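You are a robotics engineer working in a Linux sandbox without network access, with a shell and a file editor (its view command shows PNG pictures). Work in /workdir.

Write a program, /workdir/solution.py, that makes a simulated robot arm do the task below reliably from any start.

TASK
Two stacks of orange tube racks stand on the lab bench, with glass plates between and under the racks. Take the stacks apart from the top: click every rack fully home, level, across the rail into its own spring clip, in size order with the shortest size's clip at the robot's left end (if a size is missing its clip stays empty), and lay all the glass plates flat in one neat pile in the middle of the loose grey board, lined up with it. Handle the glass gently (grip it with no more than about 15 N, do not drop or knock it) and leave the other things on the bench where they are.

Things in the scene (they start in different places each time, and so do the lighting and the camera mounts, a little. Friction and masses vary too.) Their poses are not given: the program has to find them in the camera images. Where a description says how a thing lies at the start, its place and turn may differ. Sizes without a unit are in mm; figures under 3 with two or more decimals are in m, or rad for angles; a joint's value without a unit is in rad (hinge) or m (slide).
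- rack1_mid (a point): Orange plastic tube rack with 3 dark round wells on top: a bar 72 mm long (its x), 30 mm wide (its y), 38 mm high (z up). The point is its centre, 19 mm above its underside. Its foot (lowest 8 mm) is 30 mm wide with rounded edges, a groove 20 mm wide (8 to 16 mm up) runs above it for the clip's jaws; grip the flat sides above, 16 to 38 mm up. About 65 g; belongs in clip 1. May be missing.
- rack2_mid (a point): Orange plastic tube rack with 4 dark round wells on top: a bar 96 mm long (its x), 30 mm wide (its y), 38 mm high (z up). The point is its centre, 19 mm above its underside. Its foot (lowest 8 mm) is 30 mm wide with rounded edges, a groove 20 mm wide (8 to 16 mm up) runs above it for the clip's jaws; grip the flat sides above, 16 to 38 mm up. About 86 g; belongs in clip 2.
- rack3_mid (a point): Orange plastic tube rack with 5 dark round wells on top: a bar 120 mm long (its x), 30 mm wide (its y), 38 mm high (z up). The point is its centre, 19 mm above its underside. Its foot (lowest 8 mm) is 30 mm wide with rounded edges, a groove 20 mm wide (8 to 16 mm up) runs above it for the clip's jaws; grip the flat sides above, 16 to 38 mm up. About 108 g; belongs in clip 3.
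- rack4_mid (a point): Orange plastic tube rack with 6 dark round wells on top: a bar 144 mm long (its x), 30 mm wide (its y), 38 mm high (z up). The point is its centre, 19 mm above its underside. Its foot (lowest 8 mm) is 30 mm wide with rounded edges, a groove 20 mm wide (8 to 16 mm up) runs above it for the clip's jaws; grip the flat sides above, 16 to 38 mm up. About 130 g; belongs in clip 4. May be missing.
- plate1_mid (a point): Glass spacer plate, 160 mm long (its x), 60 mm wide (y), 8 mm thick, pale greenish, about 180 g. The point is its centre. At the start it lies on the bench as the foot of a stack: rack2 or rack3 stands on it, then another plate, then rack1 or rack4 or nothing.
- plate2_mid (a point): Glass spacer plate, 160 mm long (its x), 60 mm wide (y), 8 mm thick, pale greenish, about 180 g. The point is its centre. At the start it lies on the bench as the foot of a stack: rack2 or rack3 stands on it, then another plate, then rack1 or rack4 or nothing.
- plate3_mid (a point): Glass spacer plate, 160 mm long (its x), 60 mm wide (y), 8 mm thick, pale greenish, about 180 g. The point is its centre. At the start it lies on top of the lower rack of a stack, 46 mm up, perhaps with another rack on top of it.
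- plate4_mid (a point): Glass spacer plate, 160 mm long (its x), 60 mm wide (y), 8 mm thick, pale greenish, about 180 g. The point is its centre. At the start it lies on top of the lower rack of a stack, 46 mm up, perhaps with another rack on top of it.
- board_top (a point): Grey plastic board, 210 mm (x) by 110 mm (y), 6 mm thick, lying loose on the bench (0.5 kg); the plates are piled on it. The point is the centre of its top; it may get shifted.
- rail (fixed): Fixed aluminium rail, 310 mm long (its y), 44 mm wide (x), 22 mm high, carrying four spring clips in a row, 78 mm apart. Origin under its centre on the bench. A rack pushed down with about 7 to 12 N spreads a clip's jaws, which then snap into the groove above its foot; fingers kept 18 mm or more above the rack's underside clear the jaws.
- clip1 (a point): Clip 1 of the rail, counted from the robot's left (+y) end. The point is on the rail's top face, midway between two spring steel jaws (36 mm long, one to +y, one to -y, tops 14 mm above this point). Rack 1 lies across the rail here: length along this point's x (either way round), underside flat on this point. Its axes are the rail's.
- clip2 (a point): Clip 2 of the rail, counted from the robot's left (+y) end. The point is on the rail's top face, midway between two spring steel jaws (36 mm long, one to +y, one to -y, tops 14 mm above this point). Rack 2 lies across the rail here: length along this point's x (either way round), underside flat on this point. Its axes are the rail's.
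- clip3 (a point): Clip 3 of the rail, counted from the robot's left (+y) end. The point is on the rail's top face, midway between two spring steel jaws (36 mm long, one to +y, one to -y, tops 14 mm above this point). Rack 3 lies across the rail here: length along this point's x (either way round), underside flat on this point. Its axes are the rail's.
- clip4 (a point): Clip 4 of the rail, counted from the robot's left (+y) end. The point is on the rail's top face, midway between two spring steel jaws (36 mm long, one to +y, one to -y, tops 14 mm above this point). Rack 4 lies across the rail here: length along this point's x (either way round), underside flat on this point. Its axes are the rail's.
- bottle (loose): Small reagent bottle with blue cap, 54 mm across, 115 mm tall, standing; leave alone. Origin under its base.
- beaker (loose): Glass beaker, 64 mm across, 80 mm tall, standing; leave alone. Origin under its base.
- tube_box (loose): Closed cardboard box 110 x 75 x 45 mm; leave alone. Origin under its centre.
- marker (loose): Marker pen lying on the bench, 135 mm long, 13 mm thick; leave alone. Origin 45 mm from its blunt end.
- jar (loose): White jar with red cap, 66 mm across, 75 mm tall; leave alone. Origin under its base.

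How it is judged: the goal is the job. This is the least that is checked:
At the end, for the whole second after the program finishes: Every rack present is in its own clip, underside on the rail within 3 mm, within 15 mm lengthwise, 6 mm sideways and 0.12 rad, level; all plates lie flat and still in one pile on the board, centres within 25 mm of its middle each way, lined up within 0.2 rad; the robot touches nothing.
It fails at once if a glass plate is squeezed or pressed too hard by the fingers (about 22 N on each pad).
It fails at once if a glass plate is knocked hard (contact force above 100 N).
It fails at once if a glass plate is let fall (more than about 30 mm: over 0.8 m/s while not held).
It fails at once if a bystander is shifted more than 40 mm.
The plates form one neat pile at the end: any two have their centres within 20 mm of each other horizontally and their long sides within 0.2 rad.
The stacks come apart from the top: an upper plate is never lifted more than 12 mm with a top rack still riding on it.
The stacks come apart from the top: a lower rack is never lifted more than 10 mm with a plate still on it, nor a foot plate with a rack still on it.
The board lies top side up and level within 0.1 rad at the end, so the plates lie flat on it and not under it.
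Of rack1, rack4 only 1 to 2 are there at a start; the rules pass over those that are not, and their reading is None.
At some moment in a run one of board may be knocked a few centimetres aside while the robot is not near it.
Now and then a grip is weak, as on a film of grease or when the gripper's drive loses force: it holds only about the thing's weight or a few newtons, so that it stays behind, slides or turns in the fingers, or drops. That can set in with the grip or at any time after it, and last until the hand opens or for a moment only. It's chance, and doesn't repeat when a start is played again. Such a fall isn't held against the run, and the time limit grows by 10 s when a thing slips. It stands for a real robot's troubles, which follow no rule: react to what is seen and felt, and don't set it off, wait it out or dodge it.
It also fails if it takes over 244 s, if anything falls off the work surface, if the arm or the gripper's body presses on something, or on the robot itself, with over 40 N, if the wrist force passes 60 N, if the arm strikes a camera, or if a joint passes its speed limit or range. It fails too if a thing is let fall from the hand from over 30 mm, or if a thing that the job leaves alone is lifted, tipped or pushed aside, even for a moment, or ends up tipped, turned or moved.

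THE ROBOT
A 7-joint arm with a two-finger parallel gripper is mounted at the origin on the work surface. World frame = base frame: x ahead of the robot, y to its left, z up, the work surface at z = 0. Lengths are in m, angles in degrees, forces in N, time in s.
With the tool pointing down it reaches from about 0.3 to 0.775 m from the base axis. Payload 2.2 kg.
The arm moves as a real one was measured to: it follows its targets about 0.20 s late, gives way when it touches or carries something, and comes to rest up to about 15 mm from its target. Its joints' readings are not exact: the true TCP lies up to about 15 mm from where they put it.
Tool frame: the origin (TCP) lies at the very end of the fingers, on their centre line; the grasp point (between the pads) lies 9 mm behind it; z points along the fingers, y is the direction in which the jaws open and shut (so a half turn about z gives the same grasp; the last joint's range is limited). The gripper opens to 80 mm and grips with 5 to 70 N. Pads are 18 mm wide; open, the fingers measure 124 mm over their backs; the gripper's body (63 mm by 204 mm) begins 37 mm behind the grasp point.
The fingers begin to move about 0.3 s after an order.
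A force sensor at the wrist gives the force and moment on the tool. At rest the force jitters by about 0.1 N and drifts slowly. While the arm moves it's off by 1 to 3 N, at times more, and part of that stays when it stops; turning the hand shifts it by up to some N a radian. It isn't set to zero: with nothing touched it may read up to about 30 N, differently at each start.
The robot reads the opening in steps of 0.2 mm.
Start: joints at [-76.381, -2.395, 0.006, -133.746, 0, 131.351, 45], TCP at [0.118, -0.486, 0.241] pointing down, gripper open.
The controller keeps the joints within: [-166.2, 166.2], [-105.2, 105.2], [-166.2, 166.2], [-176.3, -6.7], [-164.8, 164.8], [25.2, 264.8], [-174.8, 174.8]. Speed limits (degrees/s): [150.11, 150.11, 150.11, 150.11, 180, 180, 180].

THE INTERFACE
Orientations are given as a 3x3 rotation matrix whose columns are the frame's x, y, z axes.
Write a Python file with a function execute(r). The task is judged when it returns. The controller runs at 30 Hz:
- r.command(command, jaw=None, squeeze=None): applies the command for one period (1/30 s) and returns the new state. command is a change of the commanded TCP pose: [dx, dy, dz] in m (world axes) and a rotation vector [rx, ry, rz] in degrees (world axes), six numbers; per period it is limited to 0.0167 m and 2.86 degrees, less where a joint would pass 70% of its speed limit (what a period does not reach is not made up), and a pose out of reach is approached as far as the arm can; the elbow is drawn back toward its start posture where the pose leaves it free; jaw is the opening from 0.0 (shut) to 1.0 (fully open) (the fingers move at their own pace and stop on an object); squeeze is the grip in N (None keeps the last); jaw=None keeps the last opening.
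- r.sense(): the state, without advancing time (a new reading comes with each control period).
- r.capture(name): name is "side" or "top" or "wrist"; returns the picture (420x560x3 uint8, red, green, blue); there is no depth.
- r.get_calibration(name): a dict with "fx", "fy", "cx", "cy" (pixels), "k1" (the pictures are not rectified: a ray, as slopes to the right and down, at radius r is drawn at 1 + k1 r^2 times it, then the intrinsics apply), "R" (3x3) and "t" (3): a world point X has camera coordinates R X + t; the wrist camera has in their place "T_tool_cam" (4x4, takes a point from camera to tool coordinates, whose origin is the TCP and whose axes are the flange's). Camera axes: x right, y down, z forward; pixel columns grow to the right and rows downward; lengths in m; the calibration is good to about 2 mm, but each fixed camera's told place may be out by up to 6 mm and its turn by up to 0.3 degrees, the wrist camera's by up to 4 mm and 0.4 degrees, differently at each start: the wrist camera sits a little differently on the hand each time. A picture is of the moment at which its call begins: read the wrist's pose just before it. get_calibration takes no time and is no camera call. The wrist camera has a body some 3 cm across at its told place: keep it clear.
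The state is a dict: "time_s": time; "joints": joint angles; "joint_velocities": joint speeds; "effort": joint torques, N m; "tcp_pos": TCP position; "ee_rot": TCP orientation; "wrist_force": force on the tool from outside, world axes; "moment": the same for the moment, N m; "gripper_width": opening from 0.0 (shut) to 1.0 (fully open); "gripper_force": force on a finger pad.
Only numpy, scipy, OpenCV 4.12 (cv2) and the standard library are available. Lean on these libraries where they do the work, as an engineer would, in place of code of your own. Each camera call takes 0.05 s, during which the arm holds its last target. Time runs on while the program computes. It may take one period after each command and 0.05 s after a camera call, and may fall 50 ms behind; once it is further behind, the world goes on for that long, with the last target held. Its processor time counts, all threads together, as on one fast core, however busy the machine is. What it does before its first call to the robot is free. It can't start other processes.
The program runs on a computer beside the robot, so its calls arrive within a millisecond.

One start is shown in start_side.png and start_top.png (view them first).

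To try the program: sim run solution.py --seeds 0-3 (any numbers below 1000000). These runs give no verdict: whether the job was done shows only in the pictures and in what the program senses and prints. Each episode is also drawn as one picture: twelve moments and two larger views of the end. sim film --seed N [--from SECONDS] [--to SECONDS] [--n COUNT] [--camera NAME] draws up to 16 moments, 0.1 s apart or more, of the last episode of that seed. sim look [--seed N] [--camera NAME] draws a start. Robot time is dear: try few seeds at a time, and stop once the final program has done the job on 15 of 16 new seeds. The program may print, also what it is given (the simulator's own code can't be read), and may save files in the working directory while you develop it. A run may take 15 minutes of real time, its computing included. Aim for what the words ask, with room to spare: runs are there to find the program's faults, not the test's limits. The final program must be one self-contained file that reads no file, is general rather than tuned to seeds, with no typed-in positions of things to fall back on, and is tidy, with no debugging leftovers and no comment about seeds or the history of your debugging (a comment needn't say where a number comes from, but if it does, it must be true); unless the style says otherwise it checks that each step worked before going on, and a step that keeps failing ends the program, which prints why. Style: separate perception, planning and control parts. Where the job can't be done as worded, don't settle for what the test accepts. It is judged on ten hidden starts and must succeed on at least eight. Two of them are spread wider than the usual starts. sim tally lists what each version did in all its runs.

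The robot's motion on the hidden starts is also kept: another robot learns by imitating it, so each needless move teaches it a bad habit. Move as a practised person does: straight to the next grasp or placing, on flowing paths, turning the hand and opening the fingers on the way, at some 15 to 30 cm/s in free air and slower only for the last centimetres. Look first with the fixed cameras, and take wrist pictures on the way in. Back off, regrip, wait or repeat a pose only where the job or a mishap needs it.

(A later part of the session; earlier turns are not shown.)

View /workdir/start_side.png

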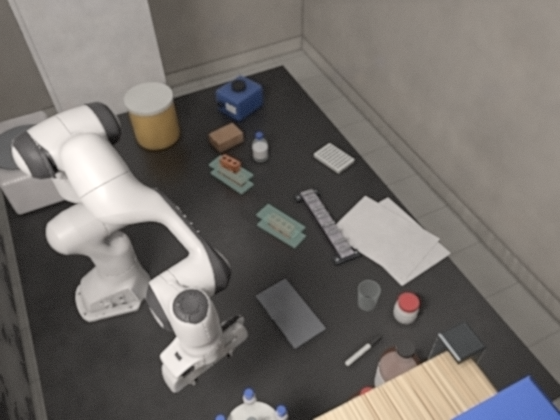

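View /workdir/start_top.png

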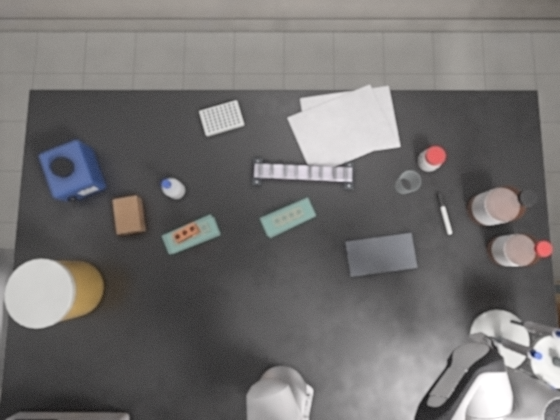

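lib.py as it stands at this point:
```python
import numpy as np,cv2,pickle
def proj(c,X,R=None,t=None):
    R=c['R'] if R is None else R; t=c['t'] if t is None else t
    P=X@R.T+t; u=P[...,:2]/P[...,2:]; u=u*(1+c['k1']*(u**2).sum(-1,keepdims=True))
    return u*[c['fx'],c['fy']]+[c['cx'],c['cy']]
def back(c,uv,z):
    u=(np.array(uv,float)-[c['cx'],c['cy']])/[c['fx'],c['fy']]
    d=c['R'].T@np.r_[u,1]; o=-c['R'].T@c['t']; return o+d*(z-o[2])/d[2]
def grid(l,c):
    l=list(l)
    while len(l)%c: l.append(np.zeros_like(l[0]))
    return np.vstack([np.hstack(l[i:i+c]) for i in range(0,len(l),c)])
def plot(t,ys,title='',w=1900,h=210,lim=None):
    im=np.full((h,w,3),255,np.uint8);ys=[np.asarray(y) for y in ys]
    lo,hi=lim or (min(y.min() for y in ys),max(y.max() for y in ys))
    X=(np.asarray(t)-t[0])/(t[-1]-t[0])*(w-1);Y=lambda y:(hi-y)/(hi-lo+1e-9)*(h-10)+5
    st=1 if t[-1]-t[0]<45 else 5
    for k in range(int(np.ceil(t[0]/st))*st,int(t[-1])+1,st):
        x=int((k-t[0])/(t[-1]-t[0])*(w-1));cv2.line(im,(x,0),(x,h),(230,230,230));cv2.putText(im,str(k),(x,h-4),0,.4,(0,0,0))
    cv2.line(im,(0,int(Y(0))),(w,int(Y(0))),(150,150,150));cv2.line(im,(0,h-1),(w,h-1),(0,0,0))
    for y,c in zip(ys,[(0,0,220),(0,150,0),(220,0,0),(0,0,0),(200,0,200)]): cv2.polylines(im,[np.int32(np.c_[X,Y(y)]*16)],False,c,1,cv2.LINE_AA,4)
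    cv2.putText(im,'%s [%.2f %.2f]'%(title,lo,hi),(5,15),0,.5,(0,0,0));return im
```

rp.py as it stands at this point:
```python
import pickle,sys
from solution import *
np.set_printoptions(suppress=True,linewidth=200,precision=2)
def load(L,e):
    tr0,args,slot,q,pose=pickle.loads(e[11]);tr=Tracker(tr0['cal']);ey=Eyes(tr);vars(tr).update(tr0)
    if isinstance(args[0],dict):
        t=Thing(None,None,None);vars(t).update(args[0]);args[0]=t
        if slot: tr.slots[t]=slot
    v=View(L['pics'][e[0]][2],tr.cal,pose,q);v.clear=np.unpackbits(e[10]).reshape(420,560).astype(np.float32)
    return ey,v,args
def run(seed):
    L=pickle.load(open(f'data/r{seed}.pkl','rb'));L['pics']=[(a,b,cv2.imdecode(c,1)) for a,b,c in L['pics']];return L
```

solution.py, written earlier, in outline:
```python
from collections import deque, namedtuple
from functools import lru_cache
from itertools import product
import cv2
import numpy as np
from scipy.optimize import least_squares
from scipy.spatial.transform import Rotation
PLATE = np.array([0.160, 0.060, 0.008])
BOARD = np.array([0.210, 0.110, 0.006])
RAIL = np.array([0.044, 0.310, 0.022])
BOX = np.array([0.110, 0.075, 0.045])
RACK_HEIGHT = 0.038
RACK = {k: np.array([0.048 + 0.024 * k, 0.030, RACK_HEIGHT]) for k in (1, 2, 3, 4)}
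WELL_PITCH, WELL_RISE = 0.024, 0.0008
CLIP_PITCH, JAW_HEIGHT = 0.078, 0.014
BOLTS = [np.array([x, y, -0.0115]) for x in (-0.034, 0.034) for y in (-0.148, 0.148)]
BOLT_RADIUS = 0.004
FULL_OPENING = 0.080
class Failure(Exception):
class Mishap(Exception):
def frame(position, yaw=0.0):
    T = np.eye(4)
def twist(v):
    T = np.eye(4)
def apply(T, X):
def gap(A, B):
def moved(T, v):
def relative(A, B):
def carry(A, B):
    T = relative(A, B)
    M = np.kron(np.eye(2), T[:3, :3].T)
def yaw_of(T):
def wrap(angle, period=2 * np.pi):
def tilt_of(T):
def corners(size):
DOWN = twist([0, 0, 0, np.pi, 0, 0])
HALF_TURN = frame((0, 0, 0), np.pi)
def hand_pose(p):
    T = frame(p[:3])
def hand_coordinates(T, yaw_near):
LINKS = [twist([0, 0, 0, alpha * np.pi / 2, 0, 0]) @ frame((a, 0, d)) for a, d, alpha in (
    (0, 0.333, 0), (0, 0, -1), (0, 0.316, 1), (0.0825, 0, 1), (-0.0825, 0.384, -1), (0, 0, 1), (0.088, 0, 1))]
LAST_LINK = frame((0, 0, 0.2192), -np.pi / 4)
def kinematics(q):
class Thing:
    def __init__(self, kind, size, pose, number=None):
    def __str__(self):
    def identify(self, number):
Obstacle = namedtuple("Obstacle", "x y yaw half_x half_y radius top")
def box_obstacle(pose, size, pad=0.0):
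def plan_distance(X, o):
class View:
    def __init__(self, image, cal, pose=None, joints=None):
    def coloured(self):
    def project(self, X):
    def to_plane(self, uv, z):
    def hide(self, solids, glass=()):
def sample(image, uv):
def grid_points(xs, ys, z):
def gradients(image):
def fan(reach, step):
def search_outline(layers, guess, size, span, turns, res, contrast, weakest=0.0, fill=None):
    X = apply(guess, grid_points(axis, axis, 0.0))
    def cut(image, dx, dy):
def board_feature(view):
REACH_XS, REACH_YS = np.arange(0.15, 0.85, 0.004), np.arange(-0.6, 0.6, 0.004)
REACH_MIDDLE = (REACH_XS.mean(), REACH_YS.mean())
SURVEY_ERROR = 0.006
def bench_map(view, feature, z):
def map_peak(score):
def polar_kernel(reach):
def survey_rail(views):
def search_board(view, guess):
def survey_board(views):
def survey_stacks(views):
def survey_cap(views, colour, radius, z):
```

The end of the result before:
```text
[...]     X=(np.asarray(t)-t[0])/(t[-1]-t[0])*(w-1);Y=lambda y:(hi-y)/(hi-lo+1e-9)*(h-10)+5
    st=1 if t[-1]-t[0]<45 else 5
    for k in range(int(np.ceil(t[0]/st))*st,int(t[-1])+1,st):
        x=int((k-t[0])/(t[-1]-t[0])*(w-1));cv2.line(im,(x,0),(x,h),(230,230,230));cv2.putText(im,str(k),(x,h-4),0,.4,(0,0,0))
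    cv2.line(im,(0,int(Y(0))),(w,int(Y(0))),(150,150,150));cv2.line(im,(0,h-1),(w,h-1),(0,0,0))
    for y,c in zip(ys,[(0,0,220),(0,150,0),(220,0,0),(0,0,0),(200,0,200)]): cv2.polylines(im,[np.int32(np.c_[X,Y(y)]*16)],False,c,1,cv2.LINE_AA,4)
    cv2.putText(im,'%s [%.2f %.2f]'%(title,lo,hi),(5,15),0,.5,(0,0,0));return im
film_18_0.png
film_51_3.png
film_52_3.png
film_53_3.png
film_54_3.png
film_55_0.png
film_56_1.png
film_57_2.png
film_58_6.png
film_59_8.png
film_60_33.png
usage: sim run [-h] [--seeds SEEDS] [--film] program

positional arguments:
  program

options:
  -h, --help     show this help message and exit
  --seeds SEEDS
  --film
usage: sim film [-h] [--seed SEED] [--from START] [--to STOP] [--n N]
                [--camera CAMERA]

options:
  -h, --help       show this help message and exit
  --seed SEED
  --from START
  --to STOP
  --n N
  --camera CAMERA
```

```bash
cd /workdir && cat > df.py <<'E'
import sys,rp
from solution import *
from lib import grid
o=[]
for s in sys.argv[1:]:
    L=rp.run(s);a=L['pics'][0][2];b=L['end_top']
    d=np.clip(128+2*(b.astype(int)-a),0,255).astype(np.uint8)
    o.append(cv2.resize(np.hstack([a[110:330,90:480],b[110:330,90:480],d[110:330,90:480]]),None,fx=1.6,fy=1.6)[:,:,::-1])
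cv2.imwrite('pics/d.png',np.vstack(o))
E
python3 df.py 6 8 33; python3 an.py 33 e 28 38
```

View /workdir/pics/d.png

```bash
cd /workdir && sim film --seed 33 --from 31.5 --to 37.5 --n 16 --camera top
```

```text
33 28.19 see_rack rack 3 False 4ms [(array([486.03,   6.51,  46.  ]), 79.0)] [ 0.4  -0.34 -0.19 -0.87  1.37  0.21 -0.53] [-3.61  0.87  0.15  8.41 -3.46 -2.35]
34 28.41 see_rack rack 3 True 4ms [(array([485.6 ,   6.58,  46.25]), 78.0)] [ 0.34 -0.32 -0.14 -0.85  1.43  0.18 -0.58] [-3.65  0.83  0.1   7.99 -2.87 -2.41]
35 28.62 see_rack rack 3 True 4ms [(array([485.73,   7.44,  46.49]), 78.1)] [ 0.34 -0.28 -0.13 -0.8   1.47  0.13 -0.63] [-3.7   0.83  0.08  8.04 -2.37 -2.45]
36 30.34 see_rail rail True 8ms [(array([590.43,  20.85,  22.07]), -3.3)] [ 0.31 -0.31 -0.12 -0.86  1.51  0.2  -0.65] [-3.59  0.78  0.11  7.6  -2.91 -2.5 ]
36 30.34 see_rack_close rack 3 True 4ms [(array([485.31,   9.27,  47.9 ]), 78.0)] [ 0.32 -0.32 -0.12 -0.87  1.5   0.21 -0.64] [-3.59  0.85  0.14  7.93 -2.92 -2.52]
37 31.43 see_rail rail False 8ms [(array([590.46,  20.85,  22.07]), -3.3)] [ 0.32 -0.32 -0.12 -0.87  1.5   0.21 -0.64] [-3.59  0.85  0.14  7.93 -2.92 -2.52]
37 31.43 see_rack_close rack 3 True 3ms [(array([537.81,  -5.45, 129.57]), 36.3)] [ 0.32 -0.32 -0.12 -0.87  1.49  0.21 -0.64] [-3.59  0.88  0.14  8.02 -2.93 -2.49]
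38 31.64 see_rail rail False 8ms [(array([590.47,  20.85,  22.07]), -3.3)] [ 0.32 -0.32 -0.12 -0.87  1.49  0.21 -0.64] [-3.59  0.88  0.14  8.02 -2.93 -2.49]
38 31.64 see_rack_close rack 3 True 4ms [(array([555.77,  -9.95, 129.5 ]), 23.5)] [ 0.32 -0.32 -0.12 -0.87  1.49  0.21 -0.65] [-3.59  0.89  0.14  8.02 -2.93 -2.35]
39 31.86 see_rail rail True 7ms [(array([590.99,  20.68,  22.07]), -3.5)] [ 0.29 -0.19 -0.09 -0.61  1.62 -0.05 -0.68] [-3.53  0.76 -0.05  6.69 -0.54 -2.42]
39 31.86 see_rack_close rack 3 True 4ms [(array([574.26, -14.56, 128.29]), 9.7)] [ 0.29 -0.19 -0.09 -0.61  1.62 -0.05 -0.68] [-3.53  0.76 -0.05  6.69 -0.55 -2.47]
40 32.08 see_rail rail False 7ms [(array([590.99,  20.68,  22.07]), -3.5)] [ 0.29 -0.19 -0.09 -0.61  1.62 -0.05 -0.68] [-3.53  0.76 -0.05  6.69 -0.55 -2.47]
40 32.08 see_rack_close rack 3 True 4ms [(array([585.01, -17.58, 114.48]), -1.3)] [ 0.29 -0.19 -0.09 -0.61  1.62 -0.05 -0.67] [-3.53  0.76 -0.06  6.71 -0.54 -2.53]
41 33.96 see_rack_close rack 3 True 3ms [(array([588.56, -19.39,  62.44]), -3.7)] [ 0.31 -0.18 -0.09 -0.6   1.63 -0.06 -0.69] [-3.53  0.75 -0.05  6.62 -0.56 -2.54]
42 34.74 see_flat plate True 20ms [(array([484.39,   9.6 ,   8.1 ]), 70.4)] [ 0.27 -0.18 -0.06 -0.6   1.67 -0.09 -0.71] [-3.46  0.8  -0.02  7.18 -1.28 -2.54]
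43 35.19 see_flat plate True 12ms [(array([484.8 ,   9.52,   7.85]), 70.3)] [ 0.31 -0.07 -0.08 -0.4   1.6  -0.31 -0.66] [-3.59  0.83 -0.3   7.19  0.96 -2.5 ]
44 35.44 see_flat plate True 7ms [(array([484.92,   9.56,   7.69]), 70.2)] [ 0.24 -0.   -0.02 -0.3   1.65 -0.41 -0.73] [-3.65  0.74 -0.43  6.13  1.33 -2.55]
45 36.06 see_flat plate True 31ms [(array([485.17,   8.83,   6.34]), 69.7)] [ 0.23 -0.   -0.01 -0.29  1.65 -0.41 -0.74] [-3.64  0.73 -0.43  6.02  1.32 -2.55]
46 37.01 see_flat plate True 7ms [(array([486.08,   9.25,   7.26]), 69.6)] [ 0.03  0.03  0.18 -0.26  1.74 -0.44 -0.8 ] [-3.5   0.65 -0.44  5.07  0.89 -2.6 ]
47 37.29 see_flat plate True 12ms [(array([486.15,   8.98,   7.63]), 69.5)] [-0.07  0.05  0.27 -0.3   1.89 -0.36 -0.94] [-3.25  0.55 -0.56  3.79 -0.25 -2.68]
```

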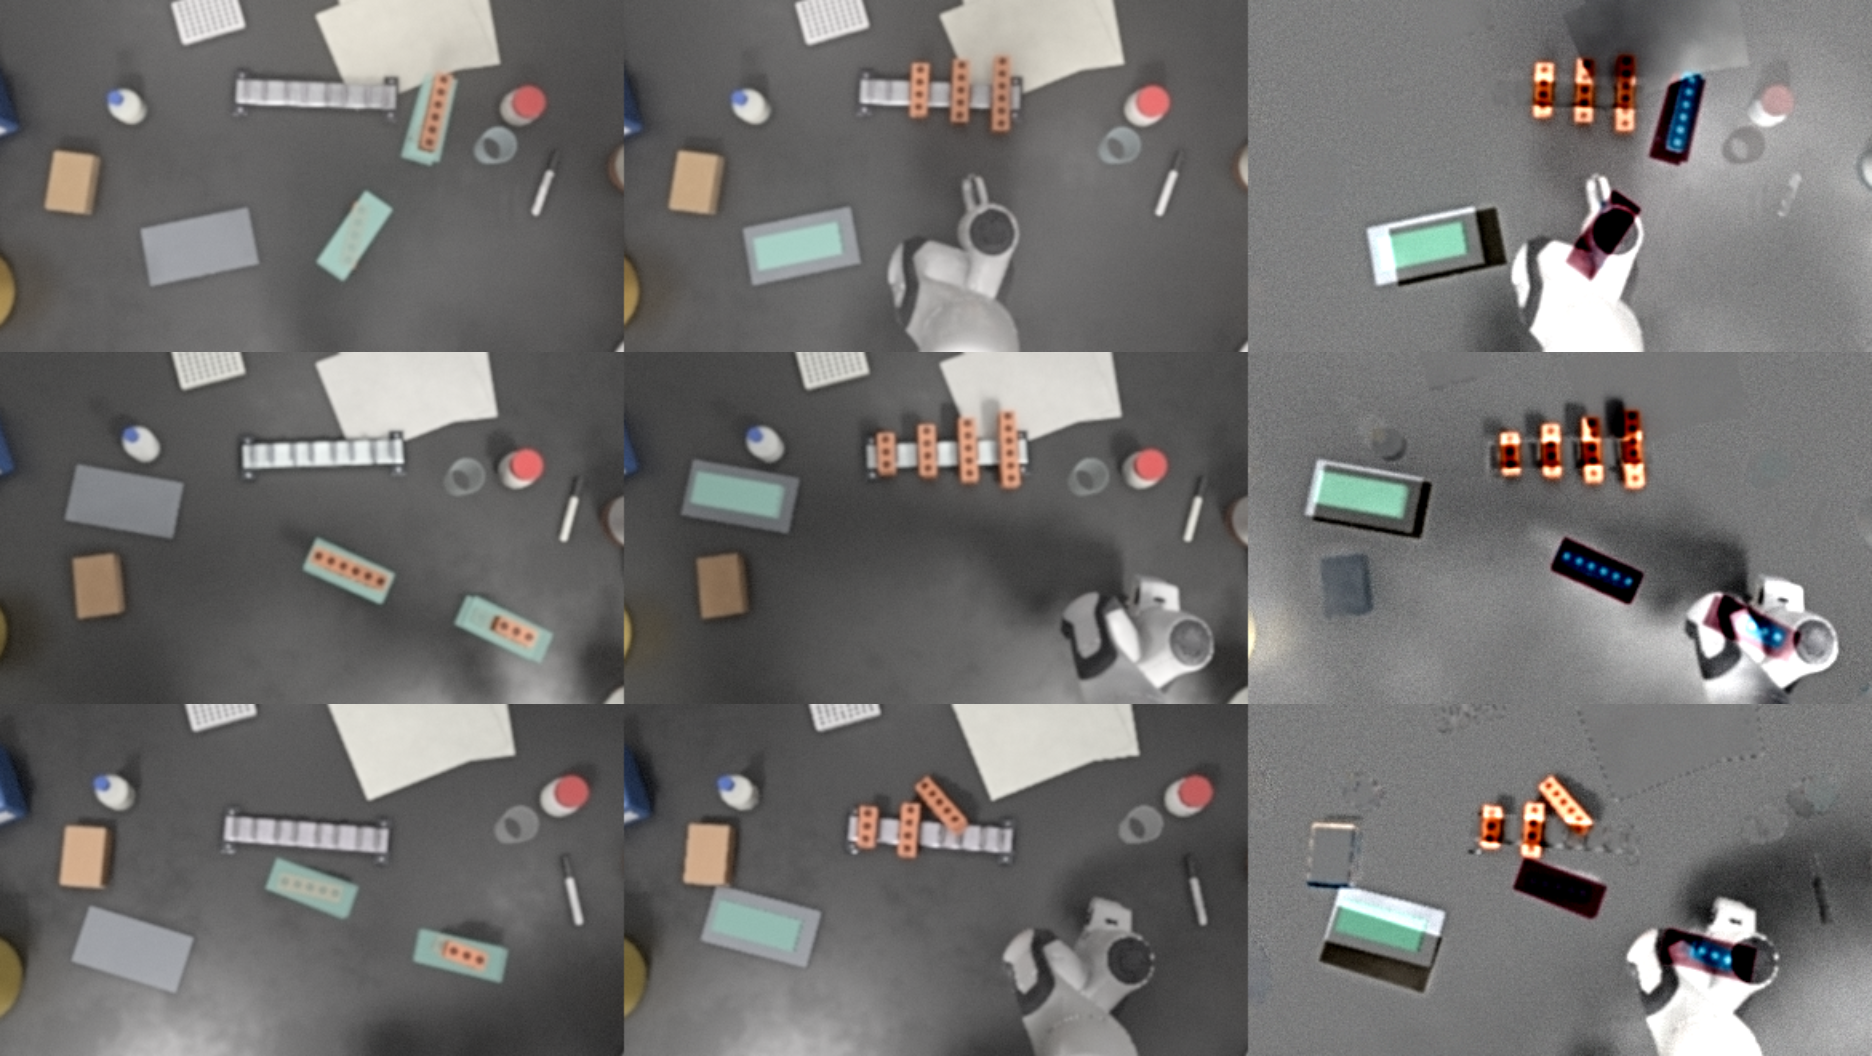

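```text
picture: /workdir/pics/part_0_33.png
```

View /workdir/pics/part_0_33.png

```bash
cd /workdir && python3 an.py 33 pi 30 40; python3 - <<'E'
import rp
from solution import *
np.set_printoptions(suppress=True,linewidth=200,precision=1)
L=rp.run(33)
for s in L['steps'][::3]:
    if 32<s[0]<39: print(round(s[0],1),hand_coordinates(s[2],1)*[1e3,1e3,1e3,57.3,57.3,57.3],s[1]*[1e3,1e3,1e3,57.3,57.3,57.3],s[3]['wrist_force'],round(s[3]['gripper_width']*80))
E
```

View /workdir/pics/i.png

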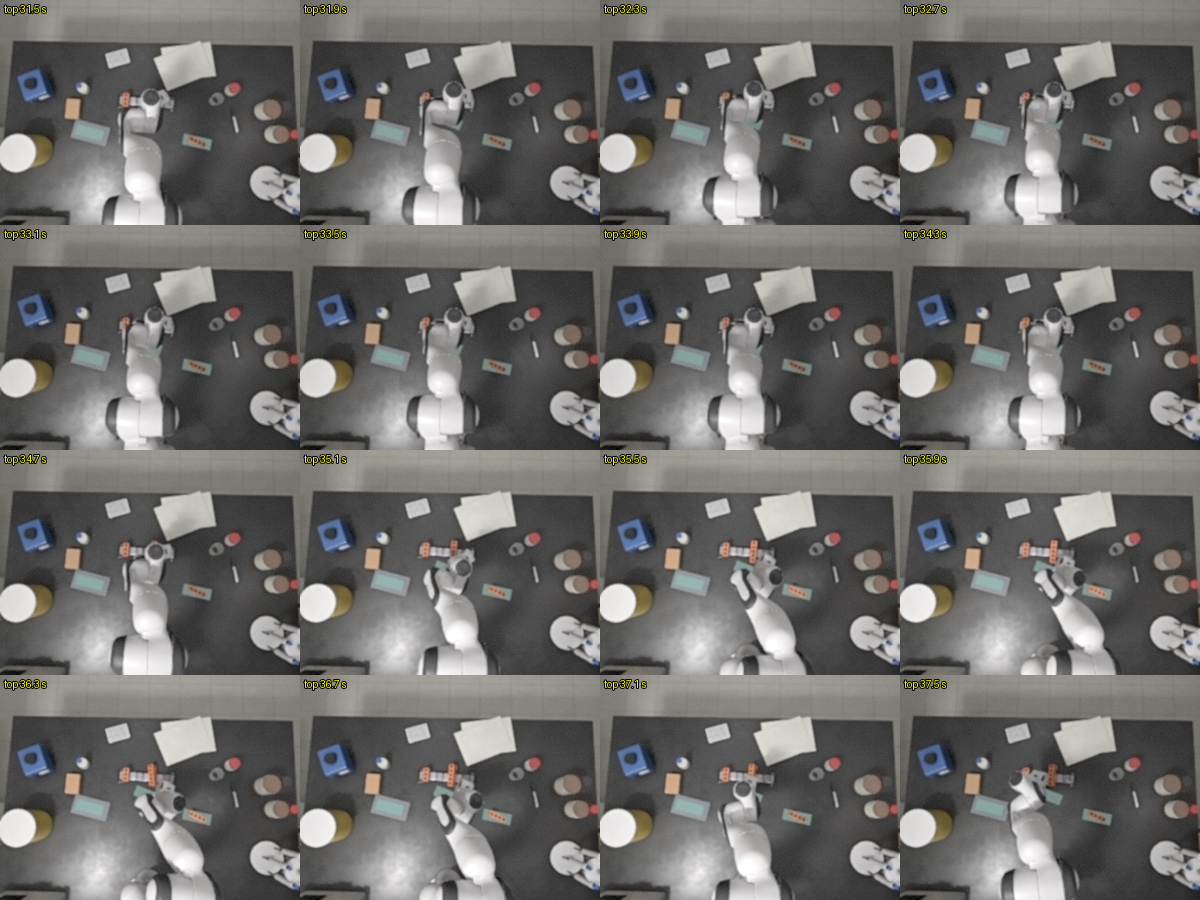

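```text
12 pictures
32.1 [584.3 -18.1  92.3  -2.3   0.6   0.1] [585.9 -17.7  92.1  -2.4   0.5   0.1] [ 0.8  0.9 15.6] 30
32.2 [585.3 -19.2  82.3  -3.5   0.5  -0.1] [586.6 -18.3  82.1  -3.4   0.4   0. ] [ 0.3 -0.5 13.8] 30
32.3 [586.  -19.6  74.1  -3.6   0.3  -0.3] [586.7 -18.4  74.   -3.6   0.4  -0. ] [ 1.5 -0.1 14. ] 30
32.4 [586.  -18.6  68.2  -3.5   0.2  -0.3] [586.8 -18.4  68.7  -3.5   0.3  -0. ] [ 1.1  0.5 14.3] 30
32.5 [585.6 -18.7  64.5  -3.5   0.2  -0.3] [586.9 -18.4  65.2  -3.5   0.2  -0. ] [ 1.2  0.2 14.9] 30
32.6 [586.  -18.8  62.5  -3.6   0.2  -0.1] [586.9 -18.4  62.6  -3.5   0.2  -0. ] [ 0.5  0.2 14.5] 30
32.7 [586.4 -18.4  60.5  -3.6   0.2   0. ] [586.9 -18.4  60.1  -3.5   0.2  -0. ] [ 0.2 -0.3 14.4] 30
32.8 [586.6 -18.7  58.4  -3.7   0.1   0.1] [586.9 -18.4  57.6  -3.5   0.2  -0. ] [ 0.3 -1.6 17.5] 30
32.9 [587.1 -19.9  57.4  -3.8   0.    0.2] [586.9 -18.4  55.1  -3.5   0.2  -0. ] [ 0.5 -1.  18. ] 30
33.0 [587.6 -19.6  56.3  -3.8  -0.    0.3] [586.9 -18.4  52.6  -3.5   0.2  -0. ] [-0.1 -1.8 19.5] 30
33.1 [587.9 -19.9  55.1  -3.6  -0.1   0.2] [586.9 -18.4  50.1  -3.5   0.2  -0. ] [ 0.6 -1.2 19.9] 30
33.2 [588.1 -19.6  52.6  -3.5  -0.1   0.1] [586.9 -18.4  47.6  -3.5   0.2  -0. ] [ 0.7 -1.4 18.7] 30
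33.3 [587.  -19.7  46.8  -3.5   0.2   0. ] [586.9 -18.4  45.1  -3.5   0.2  -0. ] [ 2.2  0.2 13. ] 30
33.4 [587.3 -19.3  45.2  -3.4   0.2  -0.1] [586.9 -18.4  43.1  -3.5   0.2  -0. ] [-0.4 -1.8 17.1] 30
33.5 [587.2 -19.3  45.   -3.5   0.2  -0.1] [586.9 -18.4  42.4  -3.5   0.2  -0. ] [-1.6 -2.1 23.9] 30
33.6 [587.1 -19.2  44.8  -3.5   0.2  -0. ] [586.9 -18.4  44.9  -3.5   0.2  -0. ] [-2.8 -1.7 29.4] 30
33.7 [587.3 -19.2  45.1  -3.5   0.2  -0.1] [586.9 -18.4  44.9  -3.5   0.2  -0. ] [ 0.8 -1.9 17.3] 30
33.8 [587.4 -19.2  45.1  -3.5   0.2  -0.1] [586.9 -18.4  44.9  -3.5   0.2  -0. ] [ 0.9 -2.1 16.9] 30
33.9 [587.3 -19.   45.1  -3.5   0.2  -0.1] [586.9 -18.4  44.9  -3.5   0.2  -0. ] [ 0.8 -1.2 15.6] 31
34.1 [587.3 -15.4  44.7  -3.4   0.3   0.2] [587.  -18.2  44.8  -3.5   0.2  -0. ] [ 0.7  0.3 15.5] 41
34.2 [587.3 -15.1  44.8  -3.4   0.3   0.1] [587.  -18.2  45.   -3.5   0.2  -0. ] [ 0.6  0.7 15.5] 42
34.3 [587.2 -16.7  46.5  -3.2   0.2  -0. ] [586.5 -18.3  46.9  -3.3   0.1  -0. ] [ 1.   0.2 14.8] 42
34.4 [584.7 -17.5  51.5  -2.   -0.2  -0.1] [584.5 -18.4  52.   -1.9  -0.4  -0. ] [ 0.8 -0.4 14.4] 42
34.5 [579.9 -17.4  59.9   1.1  -1.2   0. ] [580.  -18.4  60.3   1.   -1.3  -0. ] [ 0.6  0.3 15.7] 42
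34.6 [573.  -17.6  69.8   5.7  -2.8   0.1] [572.9 -18.4  69.7   5.5  -2.8  -0. ] [ 1.7  0.3 15.3] 43
34.7 [564.1 -18.1  78.1  11.5  -4.7   0.1] [563.9 -18.3  77.3  11.3  -4.7  -0. ] [ 1.7  0.4 16.9] 51
34.8 [549.  -17.7  83.1  20.6  -7.8   0.2] [549.3 -18.3  82.5  20.7  -7.8   0. ] [ 0.6  0.3 16.4] 66
34.9 [539.5 -19.1  83.2  25.4  -9.5   0.3] [539.6 -18.3  82.9  26.9  -9.8   0. ] [ 1.4  0.4 16.2] 76
35.0 [531.2 -18.3  83.4  31.5 -11.5   0.1] [530.3 -18.4  83.   33.3 -11.9  -0.1] [-0.1  0.5 17.1] 79
35.1 [521.9 -16.4  83.1  37.8 -13.7   0.2] [521.4 -18.7  83.1  39.9 -13.9  -0.2] [-0.   1.2 16. ] 80
35.3 [508.1 -18.3  83.3  47.  -16.9   0.3] [507.9 -18.3  83.   49.4 -17.   -0.1] [-0.6  1.3 14.6] 80
35.4 [500.7 -23.4  84.5  53.6 -18.5  -0.9] [498.2 -18.3  83.   55.6 -19.1  -0.1] [ 0.8 -0.7 17.8] 80
35.5 [485.6 -17.9  81.6  63.  -21.3  -0.1] [485.5 -18.4  82.1  63.9 -21.9  -0.3] [ 1.   0.5 15.7] 80
35.6 [481.9 -19.4  79.9  66.7 -22.9  -0.4] [479.6 -18.5  78.8  67.6 -23.1  -0.4] [ 1.2 -0.5 16.1] 80
35.7 [478.6 -21.8  74.1  69.2 -23.6  -0.8] [476.2 -18.6  72.6  69.7 -23.8  -0.4] [ 0.5 -0.8 16.6] 80
35.8 [476.  -17.9  65.9  70.1 -24.1  -0.6] [474.9 -18.7  64.2  70.3 -24.   -0.4] [ 0.3 -0.  15.7] 80
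35.9 [475.8 -15.7  57.7  70.4 -24.2  -0.7] [474.8 -18.7  55.7  70.4 -24.   -0.4] [-1.5 -1.4 18.9] 80
36.0 [475.6 -16.6  52.6  70.6 -24.1  -0.9] [474.8 -18.7  53.8  70.4 -24.   -0.4] [-4.7 -0.8 24.9] 80
36.2 [474.7 -16.8  51.5  70.6 -24.   -0.7] [474.8 -18.7  53.9  70.4 -24.   -0.4] [ 0.9  0.5 15.2] 80
36.3 [475.3 -17.4  53.9  70.8 -23.9  -0.7] [474.8 -18.7  54.9  70.3 -24.   -0.4] [ 1.2  0.2 14.7] 80
36.4 [475.9 -18.6  57.7  70.5 -23.8  -0.6] [474.9 -19.   57.8  70.2 -23.8  -0.4] [ 1.   0.3 15.2] 80
36.5 [476.2 -19.5  62.9  70.1 -23.7  -0.4] [475.1 -19.4  63.   70.  -23.7  -0.4] [ 1.1 -0.9 15.1] 80
36.6 [476.5 -19.3  69.8  69.6 -23.3  -0.2] [475.4 -18.9  70.   69.9 -23.1  -0.4] [ 0.  -1.  15.4] 80
36.7 [476.6 -17.5  75.7  69.4 -21.4   0.1] [476.  -17.   76.1  69.9 -21.2  -0.4] [-0.2 -1.5 16.5] 80
36.8 [477.1 -14.1  78.6  69.7 -17.    0.1] [477.3 -13.5  79.9  69.9 -17.5  -0.4] [ 0.2 -1.7 15.2] 80
36.9 [478.3  -6.2  80.   70.2 -11.7  -0.4] [479.2  -8.3  81.2  69.8 -12.2  -0.4] [ 1.1 -0.4 16.2] 80
37.0 [478.6   4.8  81.   70.6  -6.1  -0.3] [481.4  -2.   81.2  69.8  -5.9  -0.4] [ 0.7 -1.  16.7] 80
37.1 [482.8  13.8  84.1  70.1   3.2  -0.4] [485.1   7.7  81.2  69.7   3.9  -0.3] [ 2.   0.6 15.4] 80
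37.2 [485.3  17.5  85.7  69.8   8.6  -0.7] [487.4  14.1  81.3  69.6  10.5  -0.3] [ 1.7 -0.3 17.3] 80
37.4 [486.7  23.1  81.4  69.8  18.5  -0.1] [490.6  22.7  79.8  69.5  18.9  -0.3] [-0.1  0.4 16.2] 80
37.5 [491.4  30.4  76.2  69.5  22.2  -0.6] [492.1  26.1  75.9  69.5  22.4  -0.3] [ 2.   0.3 16.5] 80
37.6 [492.7  30.9  68.3  69.1  24.   -1. ] [492.8  27.7  69.3  69.4  24.1  -0.3] [ 1.7  0.3 15.6] 80
37.7 [492.4  26.5  59.9  68.8  24.6  -0.9] [493.1  27.8  61.2  69.4  24.5  -0.4] [ 0.9  0.7 17.7] 80
37.8 [494.2  25.5  53.9  68.7  24.4  -0.9] [493.2  27.7  53.2  69.3  24.5  -0.4] [ 1.1  0.7 17.3] 80
37.9 [494.3  25.1  49.4  68.8  24.4  -0.8] [493.2  27.7  47.1  69.3  24.5  -0.4] [ 0.9  0.3 17.8] 80
38.0 [493.1  24.8  43.5  69.   24.5  -0.5] [493.2  27.7  42.1  69.3  24.5  -0.4] [ 0.7 -0.4 16.3] 80
38.1 [493.4  25.   36.5  69.2  24.5  -0.4] [493.2  27.7  36.7  69.3  24.5  -0.4] [ 1.1  0.5 16.9] 80
38.2 [494.2  25.4  29.6  69.3  24.5  -0.3] [493.2  27.7  30.   69.3  24.5  -0.4] [ 1.8  0.6 16.5] 80
38.3 [494.1  26.   22.7  69.4  24.5  -0.3] [493.2  27.7  23.   69.3  24.5  -0.4] [ 0.5  0.4 15.5] 80
38.4 [494.   26.7  15.8  69.4  24.5  -0.4] [493.2  27.7  16.   69.3  24.5  -0.4] [ 1.   0.1 15.6] 80
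38.5 [495.1  28.3  11.3  69.4  24.3  -0.6] [493.2  27.7   9.8  69.3  24.5  -0.4] [ 1.4  2.1 19.4] 80
38.6 [494.8  29.    9.3  69.6  24.5  -0.6] [493.2  27.7   6.2  69.3  24.5  -0.4] [ 1.   0.4 16.2] 80
38.7 [493.2  26.5   6.1  69.6  24.8  -0.4] [493.2  27.7   5.1  69.3  24.5  -0.4] [ 0.4  0.4 15.7] 80
38.8 [493.3  26.6   5.5  69.4  24.7  -0.4] [493.2  27.7   5.1  69.3  24.5  -0.4] [-0.1  0.  18.5] 80
38.9 [493.2  26.5   5.6  69.2  24.7  -0.5] [493.2  27.7   5.1  69.3  24.5  -0.4] [ 0.9  0.9 17.7] 80
39.0 [493.3  26.8   5.7  69.   24.7  -0.6] [493.2  27.7   5.1  69.3  24.5  -0.4] [ 1.   0.4 16.9] 77
```

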